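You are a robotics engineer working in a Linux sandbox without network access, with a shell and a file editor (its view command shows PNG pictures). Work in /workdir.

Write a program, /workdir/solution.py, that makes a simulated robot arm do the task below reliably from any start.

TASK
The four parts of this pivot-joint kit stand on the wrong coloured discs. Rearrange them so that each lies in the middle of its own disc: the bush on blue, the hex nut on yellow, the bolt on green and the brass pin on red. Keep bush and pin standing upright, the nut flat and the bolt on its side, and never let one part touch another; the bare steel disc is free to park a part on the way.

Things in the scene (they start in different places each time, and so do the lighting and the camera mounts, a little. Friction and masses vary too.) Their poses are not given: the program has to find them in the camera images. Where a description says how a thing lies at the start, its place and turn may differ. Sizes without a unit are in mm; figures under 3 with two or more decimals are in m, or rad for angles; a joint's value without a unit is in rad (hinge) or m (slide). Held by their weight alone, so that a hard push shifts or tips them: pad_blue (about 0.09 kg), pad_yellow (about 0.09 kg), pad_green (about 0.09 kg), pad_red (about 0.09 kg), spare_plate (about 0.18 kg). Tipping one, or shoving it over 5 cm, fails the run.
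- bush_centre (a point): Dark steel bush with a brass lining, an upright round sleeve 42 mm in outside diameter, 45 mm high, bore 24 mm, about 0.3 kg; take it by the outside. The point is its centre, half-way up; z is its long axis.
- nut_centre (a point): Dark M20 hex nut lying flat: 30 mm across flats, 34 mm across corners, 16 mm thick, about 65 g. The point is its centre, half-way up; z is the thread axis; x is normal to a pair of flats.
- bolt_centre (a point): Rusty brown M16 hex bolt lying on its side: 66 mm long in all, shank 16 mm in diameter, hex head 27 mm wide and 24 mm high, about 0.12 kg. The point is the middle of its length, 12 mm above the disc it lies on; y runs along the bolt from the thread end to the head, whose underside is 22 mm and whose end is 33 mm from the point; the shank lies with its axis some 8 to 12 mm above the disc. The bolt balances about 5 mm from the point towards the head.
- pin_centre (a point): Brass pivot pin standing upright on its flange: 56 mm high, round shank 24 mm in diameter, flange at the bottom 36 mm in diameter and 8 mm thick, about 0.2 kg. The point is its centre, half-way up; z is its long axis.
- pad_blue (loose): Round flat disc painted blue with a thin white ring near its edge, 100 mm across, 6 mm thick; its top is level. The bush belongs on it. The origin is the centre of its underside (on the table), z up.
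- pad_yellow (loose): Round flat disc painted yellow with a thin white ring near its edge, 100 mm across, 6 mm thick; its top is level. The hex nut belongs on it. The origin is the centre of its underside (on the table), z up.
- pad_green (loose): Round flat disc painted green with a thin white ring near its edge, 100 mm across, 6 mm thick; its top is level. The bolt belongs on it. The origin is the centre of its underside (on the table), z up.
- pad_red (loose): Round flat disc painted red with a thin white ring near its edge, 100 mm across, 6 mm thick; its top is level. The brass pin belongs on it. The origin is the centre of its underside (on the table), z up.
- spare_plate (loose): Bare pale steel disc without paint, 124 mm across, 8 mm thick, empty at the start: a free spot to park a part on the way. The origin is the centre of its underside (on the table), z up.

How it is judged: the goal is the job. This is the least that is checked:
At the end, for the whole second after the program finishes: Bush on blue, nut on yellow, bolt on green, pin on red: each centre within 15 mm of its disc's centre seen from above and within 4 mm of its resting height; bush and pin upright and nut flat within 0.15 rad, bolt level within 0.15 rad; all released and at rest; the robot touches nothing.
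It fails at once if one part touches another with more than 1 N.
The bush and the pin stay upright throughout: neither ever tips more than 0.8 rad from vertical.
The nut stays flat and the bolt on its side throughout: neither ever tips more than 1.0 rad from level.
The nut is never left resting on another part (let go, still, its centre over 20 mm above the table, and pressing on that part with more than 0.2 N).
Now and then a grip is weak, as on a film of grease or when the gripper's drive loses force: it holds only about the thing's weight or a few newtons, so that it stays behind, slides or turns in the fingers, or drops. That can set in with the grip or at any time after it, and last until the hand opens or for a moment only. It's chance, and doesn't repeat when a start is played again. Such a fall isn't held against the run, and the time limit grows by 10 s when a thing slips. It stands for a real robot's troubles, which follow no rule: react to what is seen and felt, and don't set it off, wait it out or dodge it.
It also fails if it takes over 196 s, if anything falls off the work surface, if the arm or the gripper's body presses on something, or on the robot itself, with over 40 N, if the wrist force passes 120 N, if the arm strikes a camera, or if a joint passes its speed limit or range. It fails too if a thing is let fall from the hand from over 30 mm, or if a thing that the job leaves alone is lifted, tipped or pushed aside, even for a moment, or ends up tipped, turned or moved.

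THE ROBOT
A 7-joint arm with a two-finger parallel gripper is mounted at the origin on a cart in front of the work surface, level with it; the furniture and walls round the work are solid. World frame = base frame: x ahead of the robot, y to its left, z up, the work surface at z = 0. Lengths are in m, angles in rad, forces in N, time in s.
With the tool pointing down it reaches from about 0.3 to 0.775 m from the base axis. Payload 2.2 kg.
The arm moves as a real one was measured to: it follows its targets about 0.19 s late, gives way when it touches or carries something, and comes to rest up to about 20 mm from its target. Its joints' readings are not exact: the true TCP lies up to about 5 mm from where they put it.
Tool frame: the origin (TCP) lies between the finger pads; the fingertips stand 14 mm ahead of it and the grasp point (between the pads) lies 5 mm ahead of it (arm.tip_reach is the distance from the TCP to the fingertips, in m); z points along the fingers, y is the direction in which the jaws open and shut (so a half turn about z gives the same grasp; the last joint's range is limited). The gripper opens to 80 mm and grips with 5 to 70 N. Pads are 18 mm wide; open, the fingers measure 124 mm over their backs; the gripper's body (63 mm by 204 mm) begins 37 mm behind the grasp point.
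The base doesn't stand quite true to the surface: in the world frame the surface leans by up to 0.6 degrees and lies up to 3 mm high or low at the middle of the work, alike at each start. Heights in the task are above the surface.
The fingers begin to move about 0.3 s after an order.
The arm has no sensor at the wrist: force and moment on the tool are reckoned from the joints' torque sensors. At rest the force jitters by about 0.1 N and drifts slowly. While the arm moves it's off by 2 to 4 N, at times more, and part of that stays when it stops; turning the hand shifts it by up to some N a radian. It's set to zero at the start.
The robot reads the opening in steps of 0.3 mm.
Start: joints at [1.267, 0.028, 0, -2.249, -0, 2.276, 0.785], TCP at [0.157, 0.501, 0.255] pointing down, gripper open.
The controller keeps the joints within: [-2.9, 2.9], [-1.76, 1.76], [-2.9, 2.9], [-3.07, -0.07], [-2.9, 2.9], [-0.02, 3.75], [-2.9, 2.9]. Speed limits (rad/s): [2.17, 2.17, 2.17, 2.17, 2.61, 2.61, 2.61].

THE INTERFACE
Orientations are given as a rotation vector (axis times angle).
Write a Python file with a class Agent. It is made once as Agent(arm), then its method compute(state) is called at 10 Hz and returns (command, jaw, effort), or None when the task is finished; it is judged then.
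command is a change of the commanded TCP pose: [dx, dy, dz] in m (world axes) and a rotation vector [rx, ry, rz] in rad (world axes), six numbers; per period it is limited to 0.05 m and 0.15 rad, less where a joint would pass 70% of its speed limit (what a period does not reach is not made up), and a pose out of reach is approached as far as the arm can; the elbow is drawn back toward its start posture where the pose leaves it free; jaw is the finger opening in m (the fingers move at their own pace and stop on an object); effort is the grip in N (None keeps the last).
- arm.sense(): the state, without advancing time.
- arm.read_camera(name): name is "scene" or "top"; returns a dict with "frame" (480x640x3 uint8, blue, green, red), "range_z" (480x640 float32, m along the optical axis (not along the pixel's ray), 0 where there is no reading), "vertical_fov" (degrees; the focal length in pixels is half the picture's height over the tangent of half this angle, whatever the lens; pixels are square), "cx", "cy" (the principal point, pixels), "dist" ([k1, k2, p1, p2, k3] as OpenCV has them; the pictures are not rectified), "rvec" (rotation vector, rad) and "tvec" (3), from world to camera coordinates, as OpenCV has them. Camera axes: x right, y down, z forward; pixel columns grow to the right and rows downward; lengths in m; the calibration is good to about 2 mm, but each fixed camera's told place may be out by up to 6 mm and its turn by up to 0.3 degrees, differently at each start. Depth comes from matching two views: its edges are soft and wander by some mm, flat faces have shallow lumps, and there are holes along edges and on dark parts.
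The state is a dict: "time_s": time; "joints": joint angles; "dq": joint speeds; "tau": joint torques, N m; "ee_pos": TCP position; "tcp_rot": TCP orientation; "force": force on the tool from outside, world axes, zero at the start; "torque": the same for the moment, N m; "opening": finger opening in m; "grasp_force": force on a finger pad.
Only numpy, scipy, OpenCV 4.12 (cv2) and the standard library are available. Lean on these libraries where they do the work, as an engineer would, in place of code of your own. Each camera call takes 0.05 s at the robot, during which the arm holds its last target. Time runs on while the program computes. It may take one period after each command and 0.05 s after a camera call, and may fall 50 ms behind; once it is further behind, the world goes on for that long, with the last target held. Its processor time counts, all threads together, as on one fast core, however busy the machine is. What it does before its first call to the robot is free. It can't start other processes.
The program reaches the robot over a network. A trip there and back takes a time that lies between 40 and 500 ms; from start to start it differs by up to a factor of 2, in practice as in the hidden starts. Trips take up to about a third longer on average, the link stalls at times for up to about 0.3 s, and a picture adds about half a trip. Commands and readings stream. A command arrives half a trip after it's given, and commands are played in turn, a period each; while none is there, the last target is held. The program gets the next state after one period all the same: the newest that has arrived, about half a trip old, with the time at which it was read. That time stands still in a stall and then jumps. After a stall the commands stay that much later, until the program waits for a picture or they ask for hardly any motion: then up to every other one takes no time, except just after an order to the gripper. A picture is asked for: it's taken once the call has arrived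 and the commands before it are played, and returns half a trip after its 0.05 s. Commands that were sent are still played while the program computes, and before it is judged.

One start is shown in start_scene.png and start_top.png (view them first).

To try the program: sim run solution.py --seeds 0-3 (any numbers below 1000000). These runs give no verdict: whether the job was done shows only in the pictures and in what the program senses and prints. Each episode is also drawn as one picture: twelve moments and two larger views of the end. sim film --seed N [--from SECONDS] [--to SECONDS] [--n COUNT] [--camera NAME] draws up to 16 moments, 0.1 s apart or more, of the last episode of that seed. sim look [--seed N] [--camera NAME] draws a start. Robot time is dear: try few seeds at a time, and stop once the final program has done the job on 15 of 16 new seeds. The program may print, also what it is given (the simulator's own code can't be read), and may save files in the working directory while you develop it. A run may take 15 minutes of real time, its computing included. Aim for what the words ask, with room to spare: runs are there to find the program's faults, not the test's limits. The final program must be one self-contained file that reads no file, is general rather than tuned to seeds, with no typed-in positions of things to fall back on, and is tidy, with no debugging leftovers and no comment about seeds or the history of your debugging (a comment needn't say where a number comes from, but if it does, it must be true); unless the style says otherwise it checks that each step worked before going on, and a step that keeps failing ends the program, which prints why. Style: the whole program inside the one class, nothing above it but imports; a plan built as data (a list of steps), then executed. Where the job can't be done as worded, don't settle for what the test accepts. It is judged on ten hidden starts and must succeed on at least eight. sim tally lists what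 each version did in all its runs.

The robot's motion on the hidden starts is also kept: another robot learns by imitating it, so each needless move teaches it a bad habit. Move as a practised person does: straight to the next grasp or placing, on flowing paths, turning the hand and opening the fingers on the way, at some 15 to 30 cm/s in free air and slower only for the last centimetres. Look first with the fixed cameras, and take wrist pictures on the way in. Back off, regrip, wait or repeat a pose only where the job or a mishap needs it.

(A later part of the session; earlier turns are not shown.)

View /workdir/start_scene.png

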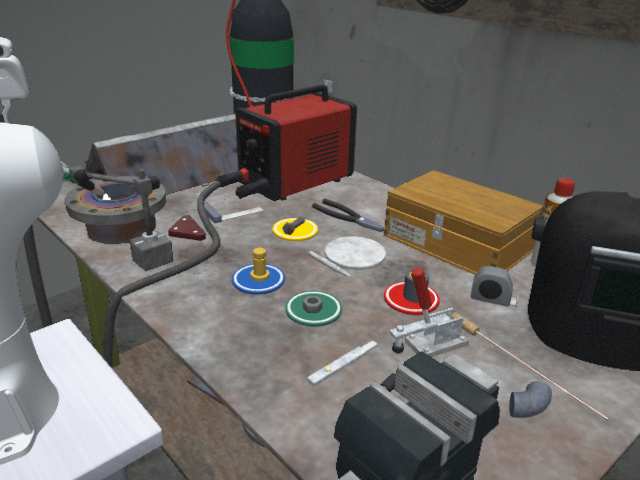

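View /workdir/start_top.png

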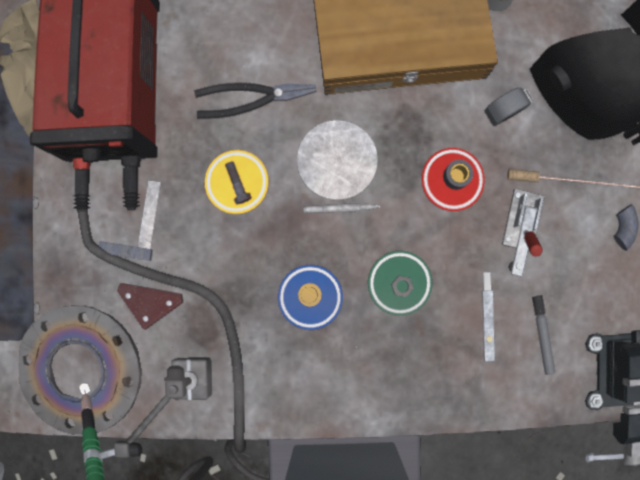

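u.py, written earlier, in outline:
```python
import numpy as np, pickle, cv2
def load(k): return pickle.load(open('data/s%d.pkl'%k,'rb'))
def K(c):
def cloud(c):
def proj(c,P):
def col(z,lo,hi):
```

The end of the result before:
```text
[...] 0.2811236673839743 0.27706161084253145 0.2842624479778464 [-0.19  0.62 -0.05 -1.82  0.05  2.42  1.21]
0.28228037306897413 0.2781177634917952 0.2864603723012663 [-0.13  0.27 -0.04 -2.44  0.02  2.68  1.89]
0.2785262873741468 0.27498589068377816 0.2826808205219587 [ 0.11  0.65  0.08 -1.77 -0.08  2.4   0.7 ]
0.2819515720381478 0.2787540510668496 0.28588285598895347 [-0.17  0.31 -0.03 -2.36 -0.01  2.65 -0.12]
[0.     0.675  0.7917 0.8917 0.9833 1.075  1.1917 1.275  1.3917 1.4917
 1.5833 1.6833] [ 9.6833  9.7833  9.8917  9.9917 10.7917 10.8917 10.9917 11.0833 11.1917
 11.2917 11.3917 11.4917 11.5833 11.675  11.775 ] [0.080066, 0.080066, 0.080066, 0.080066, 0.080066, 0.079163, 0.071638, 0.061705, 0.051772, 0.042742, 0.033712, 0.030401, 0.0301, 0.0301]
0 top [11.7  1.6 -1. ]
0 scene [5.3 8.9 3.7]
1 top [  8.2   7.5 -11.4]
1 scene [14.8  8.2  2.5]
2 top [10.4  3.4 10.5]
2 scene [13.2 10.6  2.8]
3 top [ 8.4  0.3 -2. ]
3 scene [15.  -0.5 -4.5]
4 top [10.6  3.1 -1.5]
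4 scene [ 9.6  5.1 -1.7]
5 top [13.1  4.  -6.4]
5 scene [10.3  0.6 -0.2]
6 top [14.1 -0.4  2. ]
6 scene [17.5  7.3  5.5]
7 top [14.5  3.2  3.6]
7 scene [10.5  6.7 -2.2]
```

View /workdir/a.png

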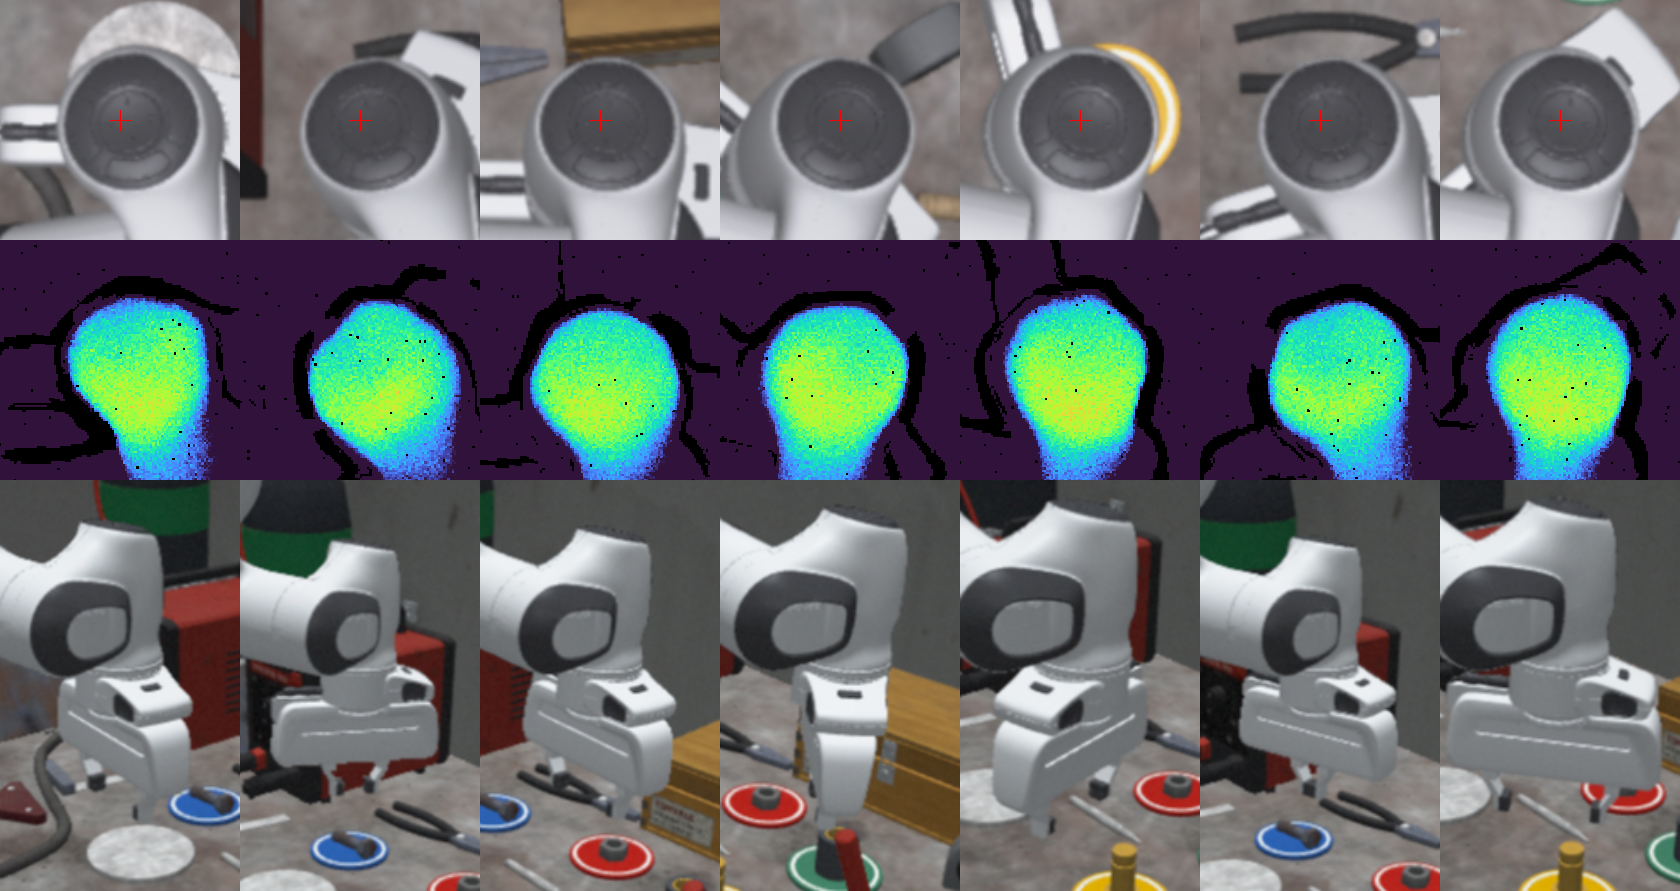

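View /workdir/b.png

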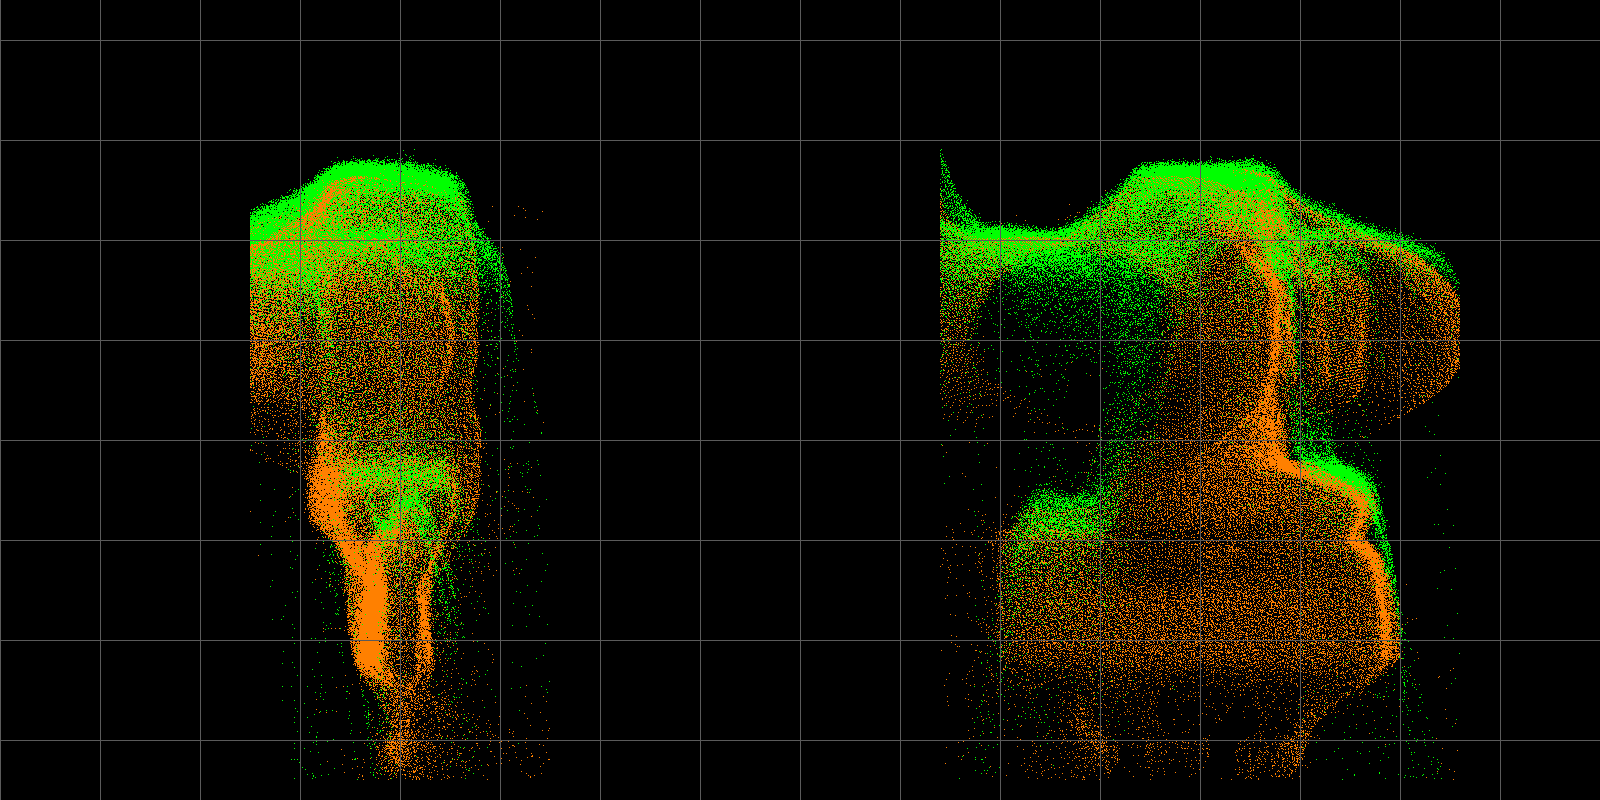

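```bash
cd /workdir; cat >> u.py <<'E'
from scipy.spatial.transform import Rotation as R
DH=[(0,.333,0),(0,0,-1),(0,.316,1),(.0825,0,1),(-.0825,.384,-1),(0,0,1),(.088,.107,1)]
def fk(q,L=.1034):
    T=np.eye(4); Z=[];O=[]
    for (a,d,al),t in zip(DH,q):
        ca,sa=(1,0) if al==0 else (0,al); c,s=np.cos(t),np.sin(t)
        T=T@np.array([[c,-s,0,a],[s*ca,c*ca,-sa,-sa*d],[s*sa,c*sa,ca,ca*d],[0,0,0,1]]); Z.append(T[:3,2]);O.append(T[:3,3])
    p=T[:3,3]+L*T[:3,2]; Z=np.array(Z);O=np.array(O)
    return p,T[:3,:3]@R.from_euler('z',-np.pi/4).as_matrix(),np.vstack([np.cross(Z,p-O).T,Z.T])
E
cat > v.py <<'E'
from u import *
from scipy.optimize import least_squares
np.set_printoptions(precision=4,suppress=True,linewidth=170)
log,pics=pickle.load(open('data/id.pkl','rb'))
g=lambda k:np.array([l[0][k] for l in log])
t=g('time_s'); P=g('ee_pos'); C=np.array([l[1] for l in log]); Y=np.array([l[2] for l in log]); Q=g('joints'); DQ=g('dq')
p,r,J=fk(Q[100]); print(r.T@(P[100]-p),(R.from_matrix(r).inv()*R.from_rotvec(g('tcp_rot')[100])).as_rotvec())
Js=np.array([fk(q,.0984)[2] for q in Q])
E=np.c_[P-np.roll(C,4,0),(R.from_rotvec(g('tcp_rot'))*(R.from_euler('z',np.roll(Y,4)[:,None])*R.from_euler('x',np.pi)).inv()).as_rotvec()]
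EQ=np.array([np.linalg.pinv(j)@e for j,e in zip(Js,E)])
m=(t>5)&(t<64)
plot('a.png',t[m],[('j%d err, dq/10'%(j+1),np.clip(np.c_[EQ[m,j],DQ[m,j]/10],-.035,.035)) for j in range(7)],H=200)
d=load(0)['top']; a,b=[x['range_z'] for x in d[:2]]; k=(a>0)&(b>0)
df=np.where(k,a-b,0)[100:340,170:500]; print(df.std(),cv2.GaussianBlur(df,(0,0),4).std(), (d[0]['frame'].astype(float)-d[1]['frame']).std())
df=np.where((pics[0][2]['range_z']>0)&(pics[1][2]['range_z']>0),pics[0][2]['range_z']-pics[1][2]['range_z'],0)
cv2.imwrite('b.png',np.hstack([col(cv2.GaussianBlur(df,(0,0),1.5),-.01,.02),cv2.convertScaleAbs(cv2.absdiff(pics[0][2]['frame'],pics[1][2]['frame']),alpha=6)]))
E
python3 v.py
```

View /workdir/a.png

View /workdir/b.png

```text
[-0.     -0.     -0.0048] [ 0. -0.  0.]
0.0043842867 0.0014631276 0.7185130243829625
```

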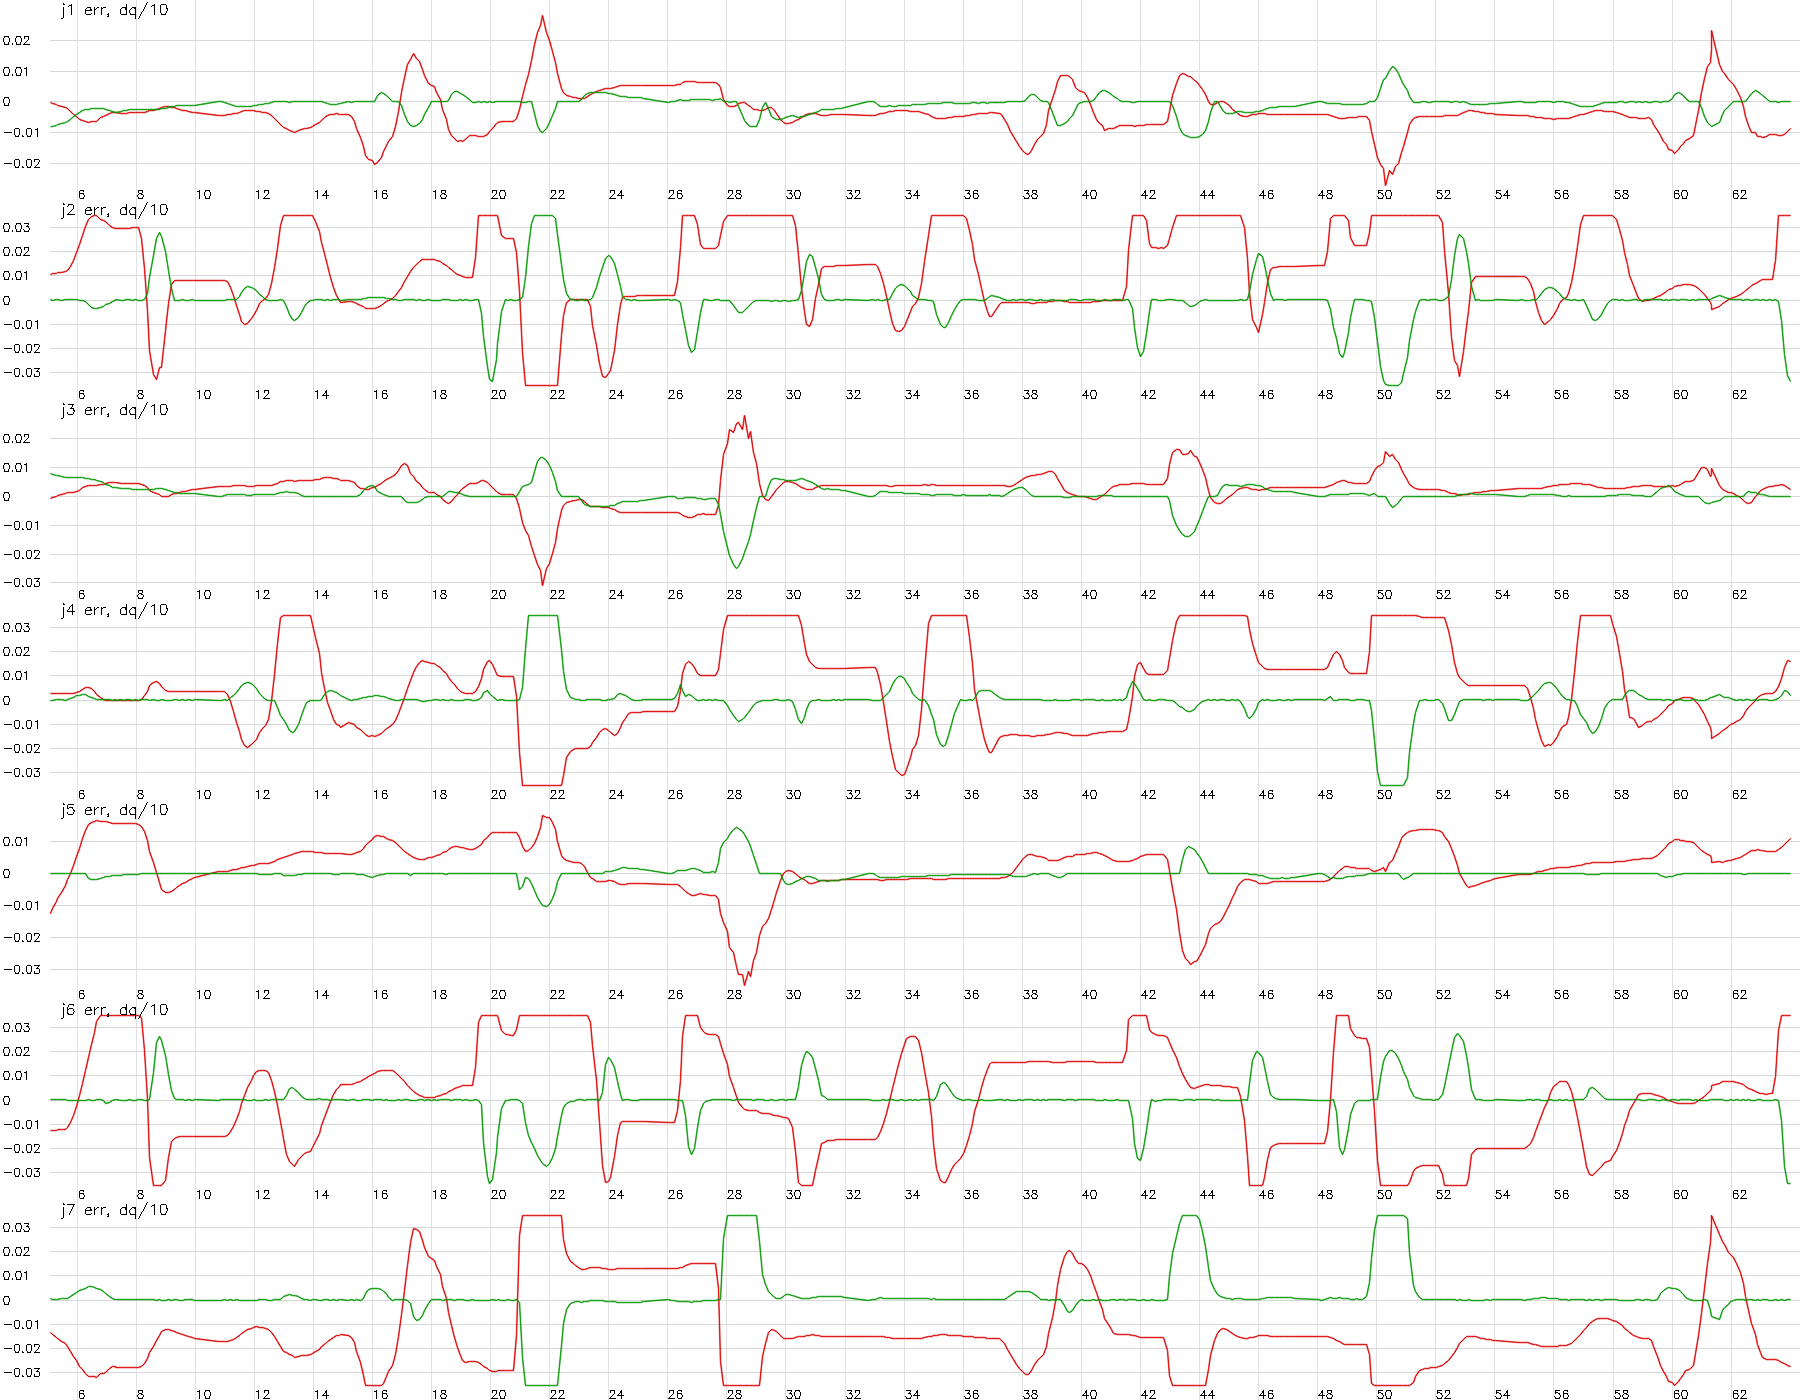

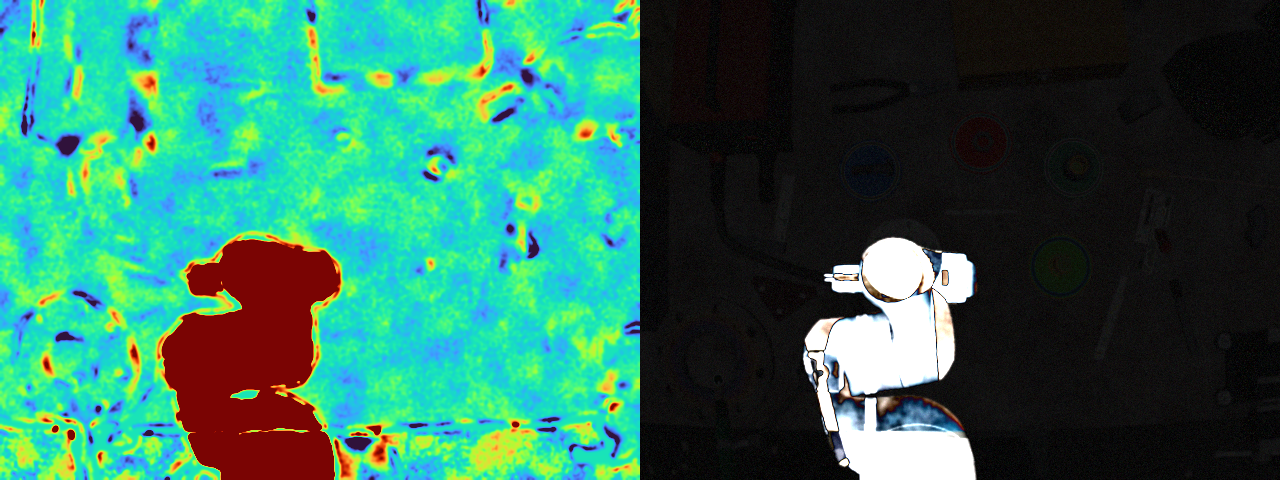

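```bash
cd /workdir; cat > fit.py <<'E'
from u import *
from scipy.optimize import least_squares
from scipy.signal import lfilter
np.set_printoptions(precision=3,suppress=True,linewidth=170)
log,pics=pickle.load(open('data/id.pkl','rb'))
g=lambda k:np.array([l[0][k] for l in log])
t=g('time_s'); P=g('ee_pos'); C=np.array([l[1] for l in log]); Y=np.array([l[2] for l in log]); Q=g('joints'); DQ=g('dq')
N=len(t)
Js=np.array([fk(q,.0986)[2] for q in Q])
rv=(R.from_rotvec(g('tcp_rot'))*(R.from_euler('z',np.roll(Y,5)[:,None])*R.from_euler('x',np.pi)).inv()).as_rotvec()
X=np.c_[P,rv[:,:2],rv[:,2]+np.roll(Y,5)]; U=np.c_[C,0*Y,0*Y,Y]
dU=np.diff(U,axis=0,prepend=U[:1]); dq=np.array([np.linalg.pinv(j)@d for j,d in zip(Js,dU)])
def lag(u,a=.55): return np.roll(lfilter([1-a],[1,-a],u-u[0],axis=0)+u[0],4,0)
V=np.linalg.norm(np.gradient(lag(U),axis=0)*[1,1,1,0,0,.1],axis=1)*10
w=1/(1+(V/.02)**2)*((t>4)&(t<64))
def model(p,meas):
    Kq=np.array([40,30,50,25,35,25,10])*p[0]; Kx=np.repeat([400,p[1]],3); F=p[2:9]
    K=np.diag(Kq)+np.einsum('nij,i,nik->njk',Js,Kx,Js)
    s=np.zeros(7);S=[]
    for d in dq: s=np.clip(s+d/p[10],-1,1); S.append(s)
    tau=F*np.array(S)+Js[:,2]*p[9]
    return -np.einsum('nij,nj->ni',Js,np.linalg.solve(K,tau[...,None])[...,0])
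def sim(p,U):
    # quasi-static stick-slip
    Kq=np.array([40,30,50,25,35,25,10])*p[0]; Kx=np.repeat([400,p[1]],3); F=abs(p[2:9])
    K=np.diag(Kq)+np.einsum('nij,i,nik->njk',Js,Kx,Js)
    e=np.zeros(7); out=[]
    Ul=lag(U); d=np.diff(Ul,axis=0,prepend=Ul[:1]); d[:5]=0
    for n in range(N):
        e=e+Ji[n]@d[n]+Nq[n]; tau=K[n]@e-Js[n,2]*p[9]; m=np.zeros(7)
        # box QP in the friction torques
        A=np.linalg.inv(K[n]); L=np.linalg.cholesky(A).T
        f=lsq_linear(L,L@tau,(-F,F),method='bvls').x
        e=e-A@(tau-f); out.append(-Js[n]@e)
    return Ul+np.array(out)
from scipy.optimize import lsq_linear
Ji=np.linalg.pinv(Js); Nq=np.array([(np.eye(7)-a@b)@v*.1 for a,b,v in zip(Ji,Js,DQ)])
sc=np.array([1,1,1,.2,.2,.1])*1e3
r=least_squares(lambda p:((sim(p,U)-X)*sc*w[:,None]).ravel(),[1,15,.5,1,.5,1,.5,.4,.3,2],loss='soft_l1',diff_step=1e-3,max_nfev=15)
print(r.x,np.sqrt((r.fun.reshape(-1,6)**2).sum(0)/(w**2).sum()))
M=sim(r.x,U)-lag(U); E=X-lag(U); m=(t>4)&(t<64)
plot('a.png',t[m],[(n,np.clip(np.c_[E[m,j],M[m,j]]*sc[j],-15,15)) for j,n in enumerate('xyzabc')])
E
time python3 fit.py
```

View /workdir/a.png

```text
Traceback (most recent call last):
  File "/workdir/fit.py", line 39, in <module>
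    r=least_squares(lambda p:((sim(p,U)-X)*sc*w[:,None]).ravel(),[1,15,.5,1,.5,1,.5,.4,.3,2],loss='soft_l1',diff_step=1e-3,max_nfev=15)
  File "/workdir/fit.py", line 39, in <lambda>
    r=least_squares(lambda p:((sim(p,U)-X)*sc*w[:,None]).ravel(),[1,15,.5,1,.5,1,.5,.4,.3,2],loss='soft_l1',diff_step=1e-3,max_nfev=15)
                               ~~~^^^^^
  File "/workdir/fit.py", line 32, in sim
    A=np.linalg.inv(K[n]); L=np.linalg.cholesky(A).T
                             ~~~~~~~~~~~~~~~~~~^^^
numpy.linalg.LinAlgError: Matrix is not positive definite

real	0m2.591s
user	0m3.184s
sys	0m0.128s
```

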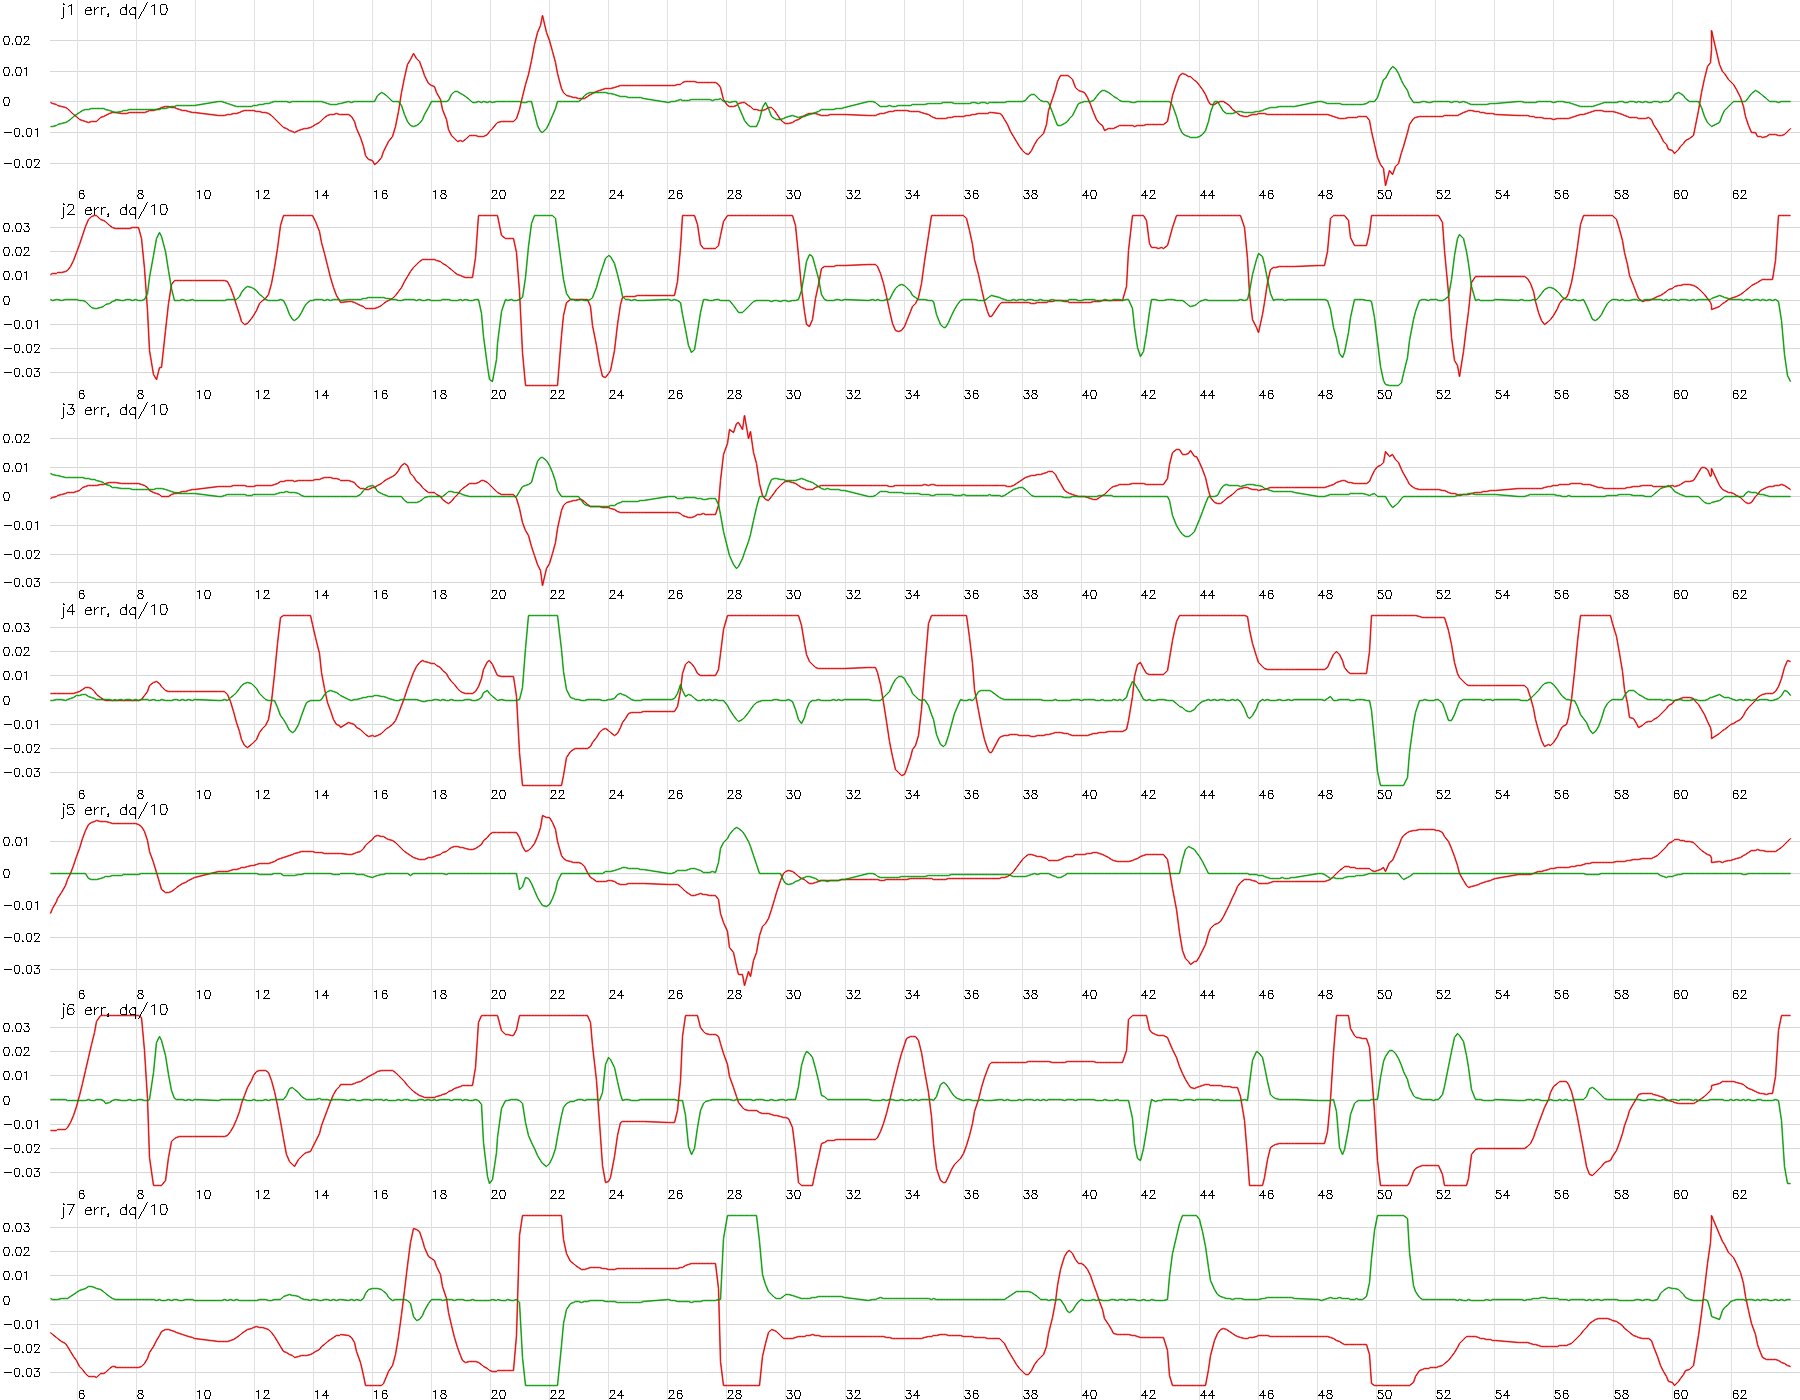

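```bash
cd /workdir; sed -i "s/\[1,15,.5,1,.5,1,.5,.4,.3,2\],loss='soft_l1',diff_step=1e-3,max_nfev=15/[1,15,.5,1,.5,1,.5,.4,.3,2,.1,.1,.1],bounds=([.01]*10+[-3]*3,99),x_scale='jac',loss='soft_l1',diff_step=1e-2,max_nfev=25/; s/tau=K\[n\]@e-Js\[n,2\]\*p\[9\]/tau=K[n]@e-Js[n,2]*p[9]-np.array([0,p[10],0,p[11],0,p[12],0])/" fit.py; time python3 fit.py
```

View /workdir/a.png

```text
[ 0.916  4.594  0.401  0.703  0.395  0.901  0.35   0.794  0.263  2.655 -0.486 -0.384 -0.299] [1.485 1.143 1.63  0.661 0.919 0.379]

real	0m19.822s
user	0m22.248s
sys	0m0.152s
```

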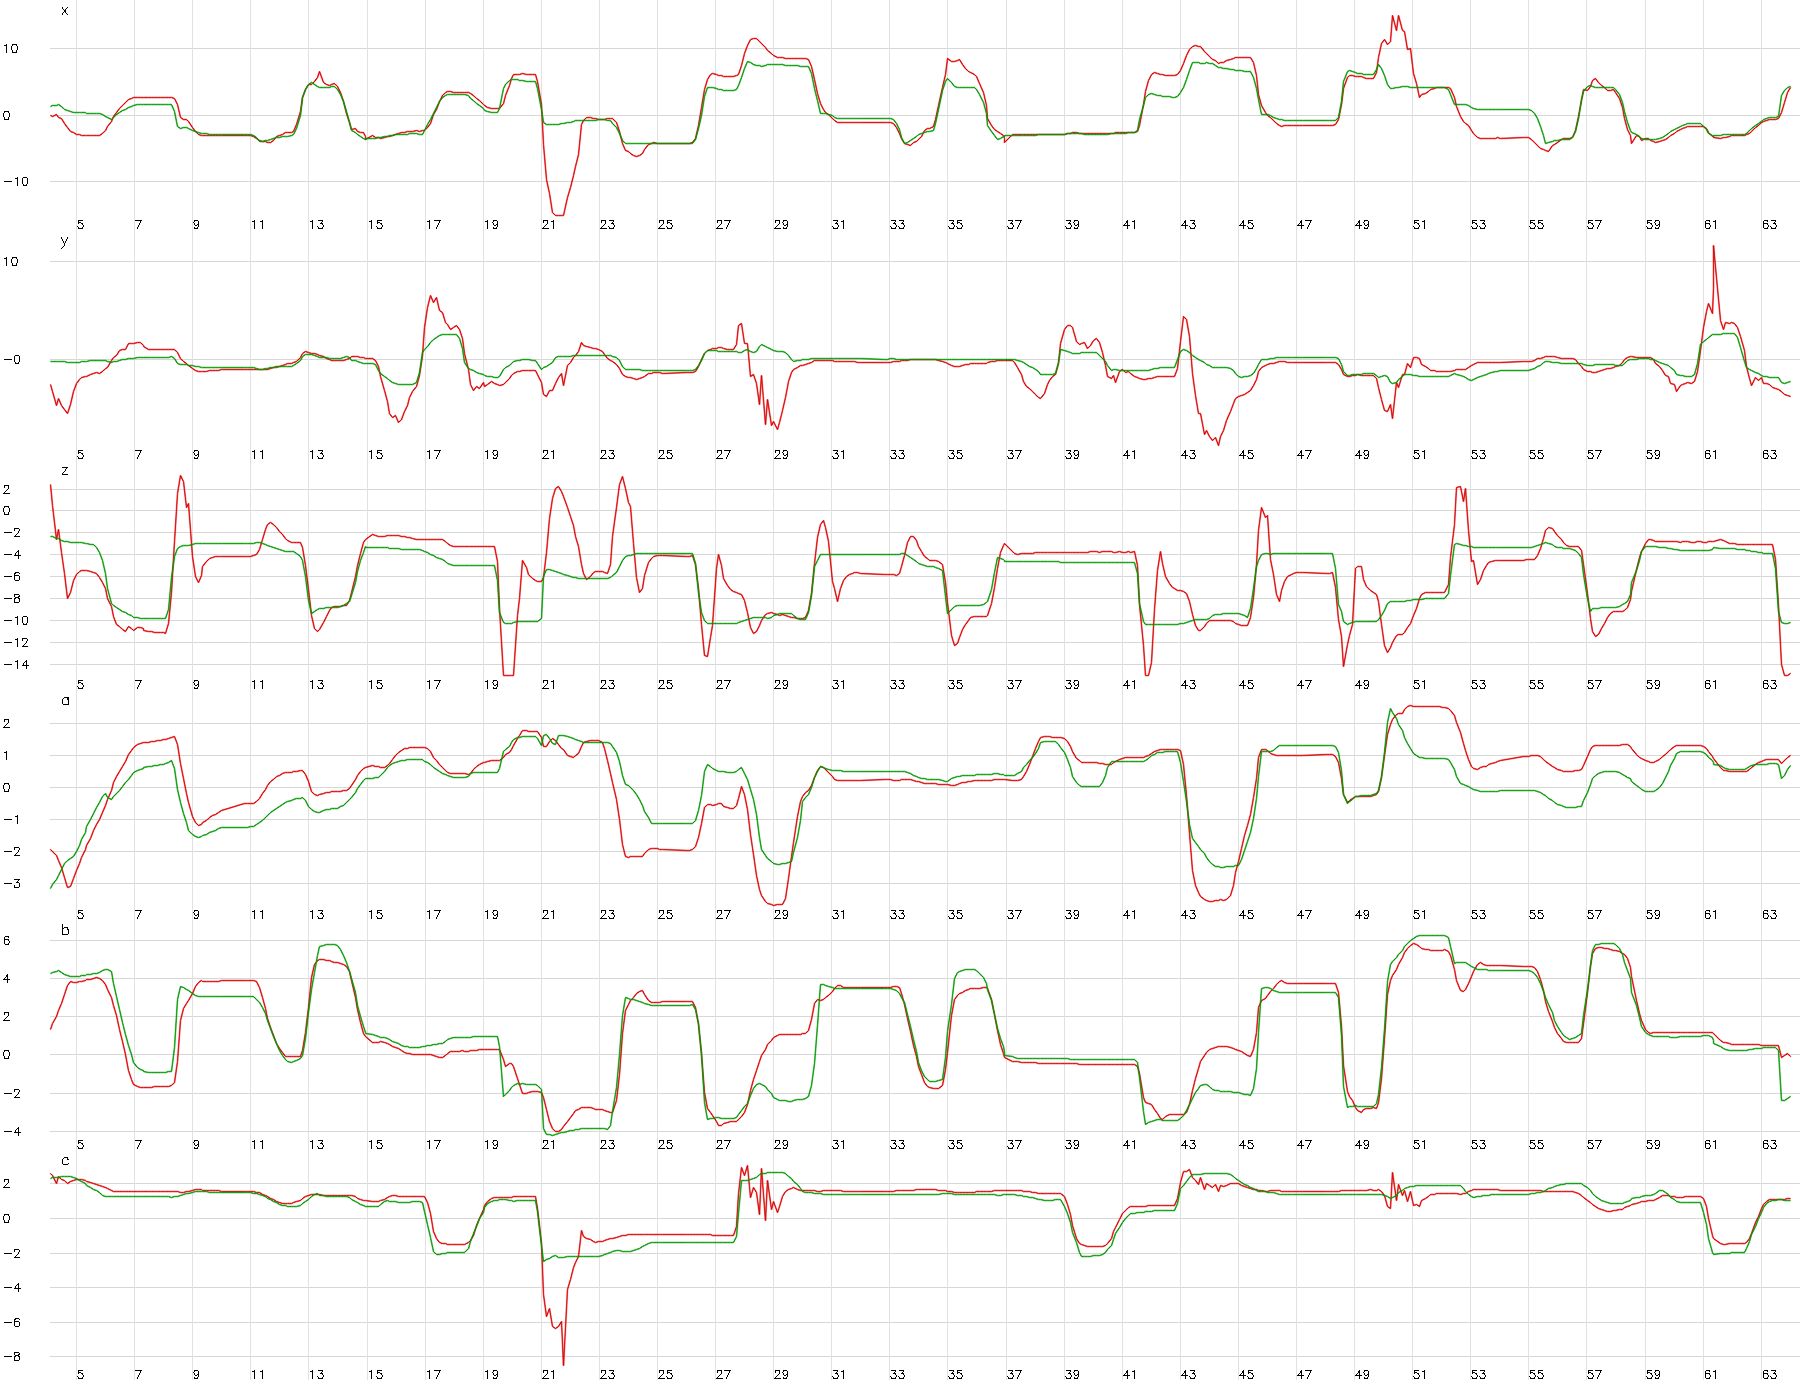

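```bash
cd /workdir; cat > v.py <<'E'
from u import *
log,pics=pickle.load(open('data/id.pkl','rb'))
ims=np.zeros((1400,2100,3),np.uint8)
ims[50::100]=70; ims[:,50::100]=70
def put(P,row,cl):
    for k,(a,b) in enumerate(((1,0),(1,2),(0,2))):
        ims[(row*700+350-P[:,b]*2000).astype(int),(k*700+350-P[:,a]*2000).astype(int)]=cl
def clean(c):
    W=cloud(c); z=c['range_z']; g=cv2.morphologyEx(z,cv2.MORPH_GRADIENT,np.ones((3,3))); return W[(g<.03)&(z>0)]
for n,st,c,s in pics[1:]:
    for cam,cl in((c,(0,255,0)),(s,(0,128,255))):
        r=R.from_rotvec(st['tcp_rot'])*R.from_euler('z',np.pi/4-st['joints'][6])*R.from_euler('x',np.pi)
        P=r.inv().apply(clean(cam)-st['ee_pos'])-[-.088,0,.2056]
        put(P[(abs(P)<.17).all(1)],0,cl)
for k in range(8):
    d=load(k)
    for cam,cl in((d['top'][0],(0,255,0)),(d['scene'][0],(0,128,255))):
        P=clean(cam)-[.3,.25,.15]; P=P[(abs(P)<.17).all(1)]
        if k in(0,4): put(P,1,cl)
        q=P[(P[:,2]>0)&(P[:,1]<.0)&(P[:,0]>0)]+[.3,.25,.15]; print(k,np.percentile(q,[2,98],axis=0).round(3).tolist())
cv2.imwrite('b.png',ims)
E
python3 v.py
```

View /workdir/b.png

```text
0 [[0.339, 0.227, 0.155], [0.371, 0.244, 0.187]]
0 [[0.326, 0.215, 0.156], [0.36, 0.232, 0.18]]
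1 [[0.327, 0.229, 0.151], [0.358, 0.244, 0.178]]
1 [[0.326, 0.216, 0.151], [0.359, 0.233, 0.183]]
2 [[0.331, 0.223, 0.158], [0.37, 0.245, 0.197]]
2 [[0.321, 0.219, 0.153], [0.353, 0.235, 0.18]]
3 [[0.326, 0.221, 0.152], [0.362, 0.238, 0.185]]
3 [[0.325, 0.223, 0.15], [0.36, 0.24, 0.169]]
4 [[0.327, 0.226, 0.153], [0.36, 0.246, 0.184]]
4 [[0.323, 0.224, 0.153], [0.356, 0.241, 0.173]]
5 [[0.332, 0.228, 0.154], [0.365, 0.247, 0.181]]
5 [[0.322, 0.219, 0.151], [0.354, 0.234, 0.177]]
6 [[0.324, 0.224, 0.156], [0.363, 0.245, 0.187]]
6 [[0.326, 0.224, 0.154], [0.359, 0.241, 0.179]]
7 [[0.326, 0.22, 0.157], [0.363, 0.24, 0.189]]
7 [[0.329, 0.221, 0.152], [0.362, 0.239, 0.175]]
```

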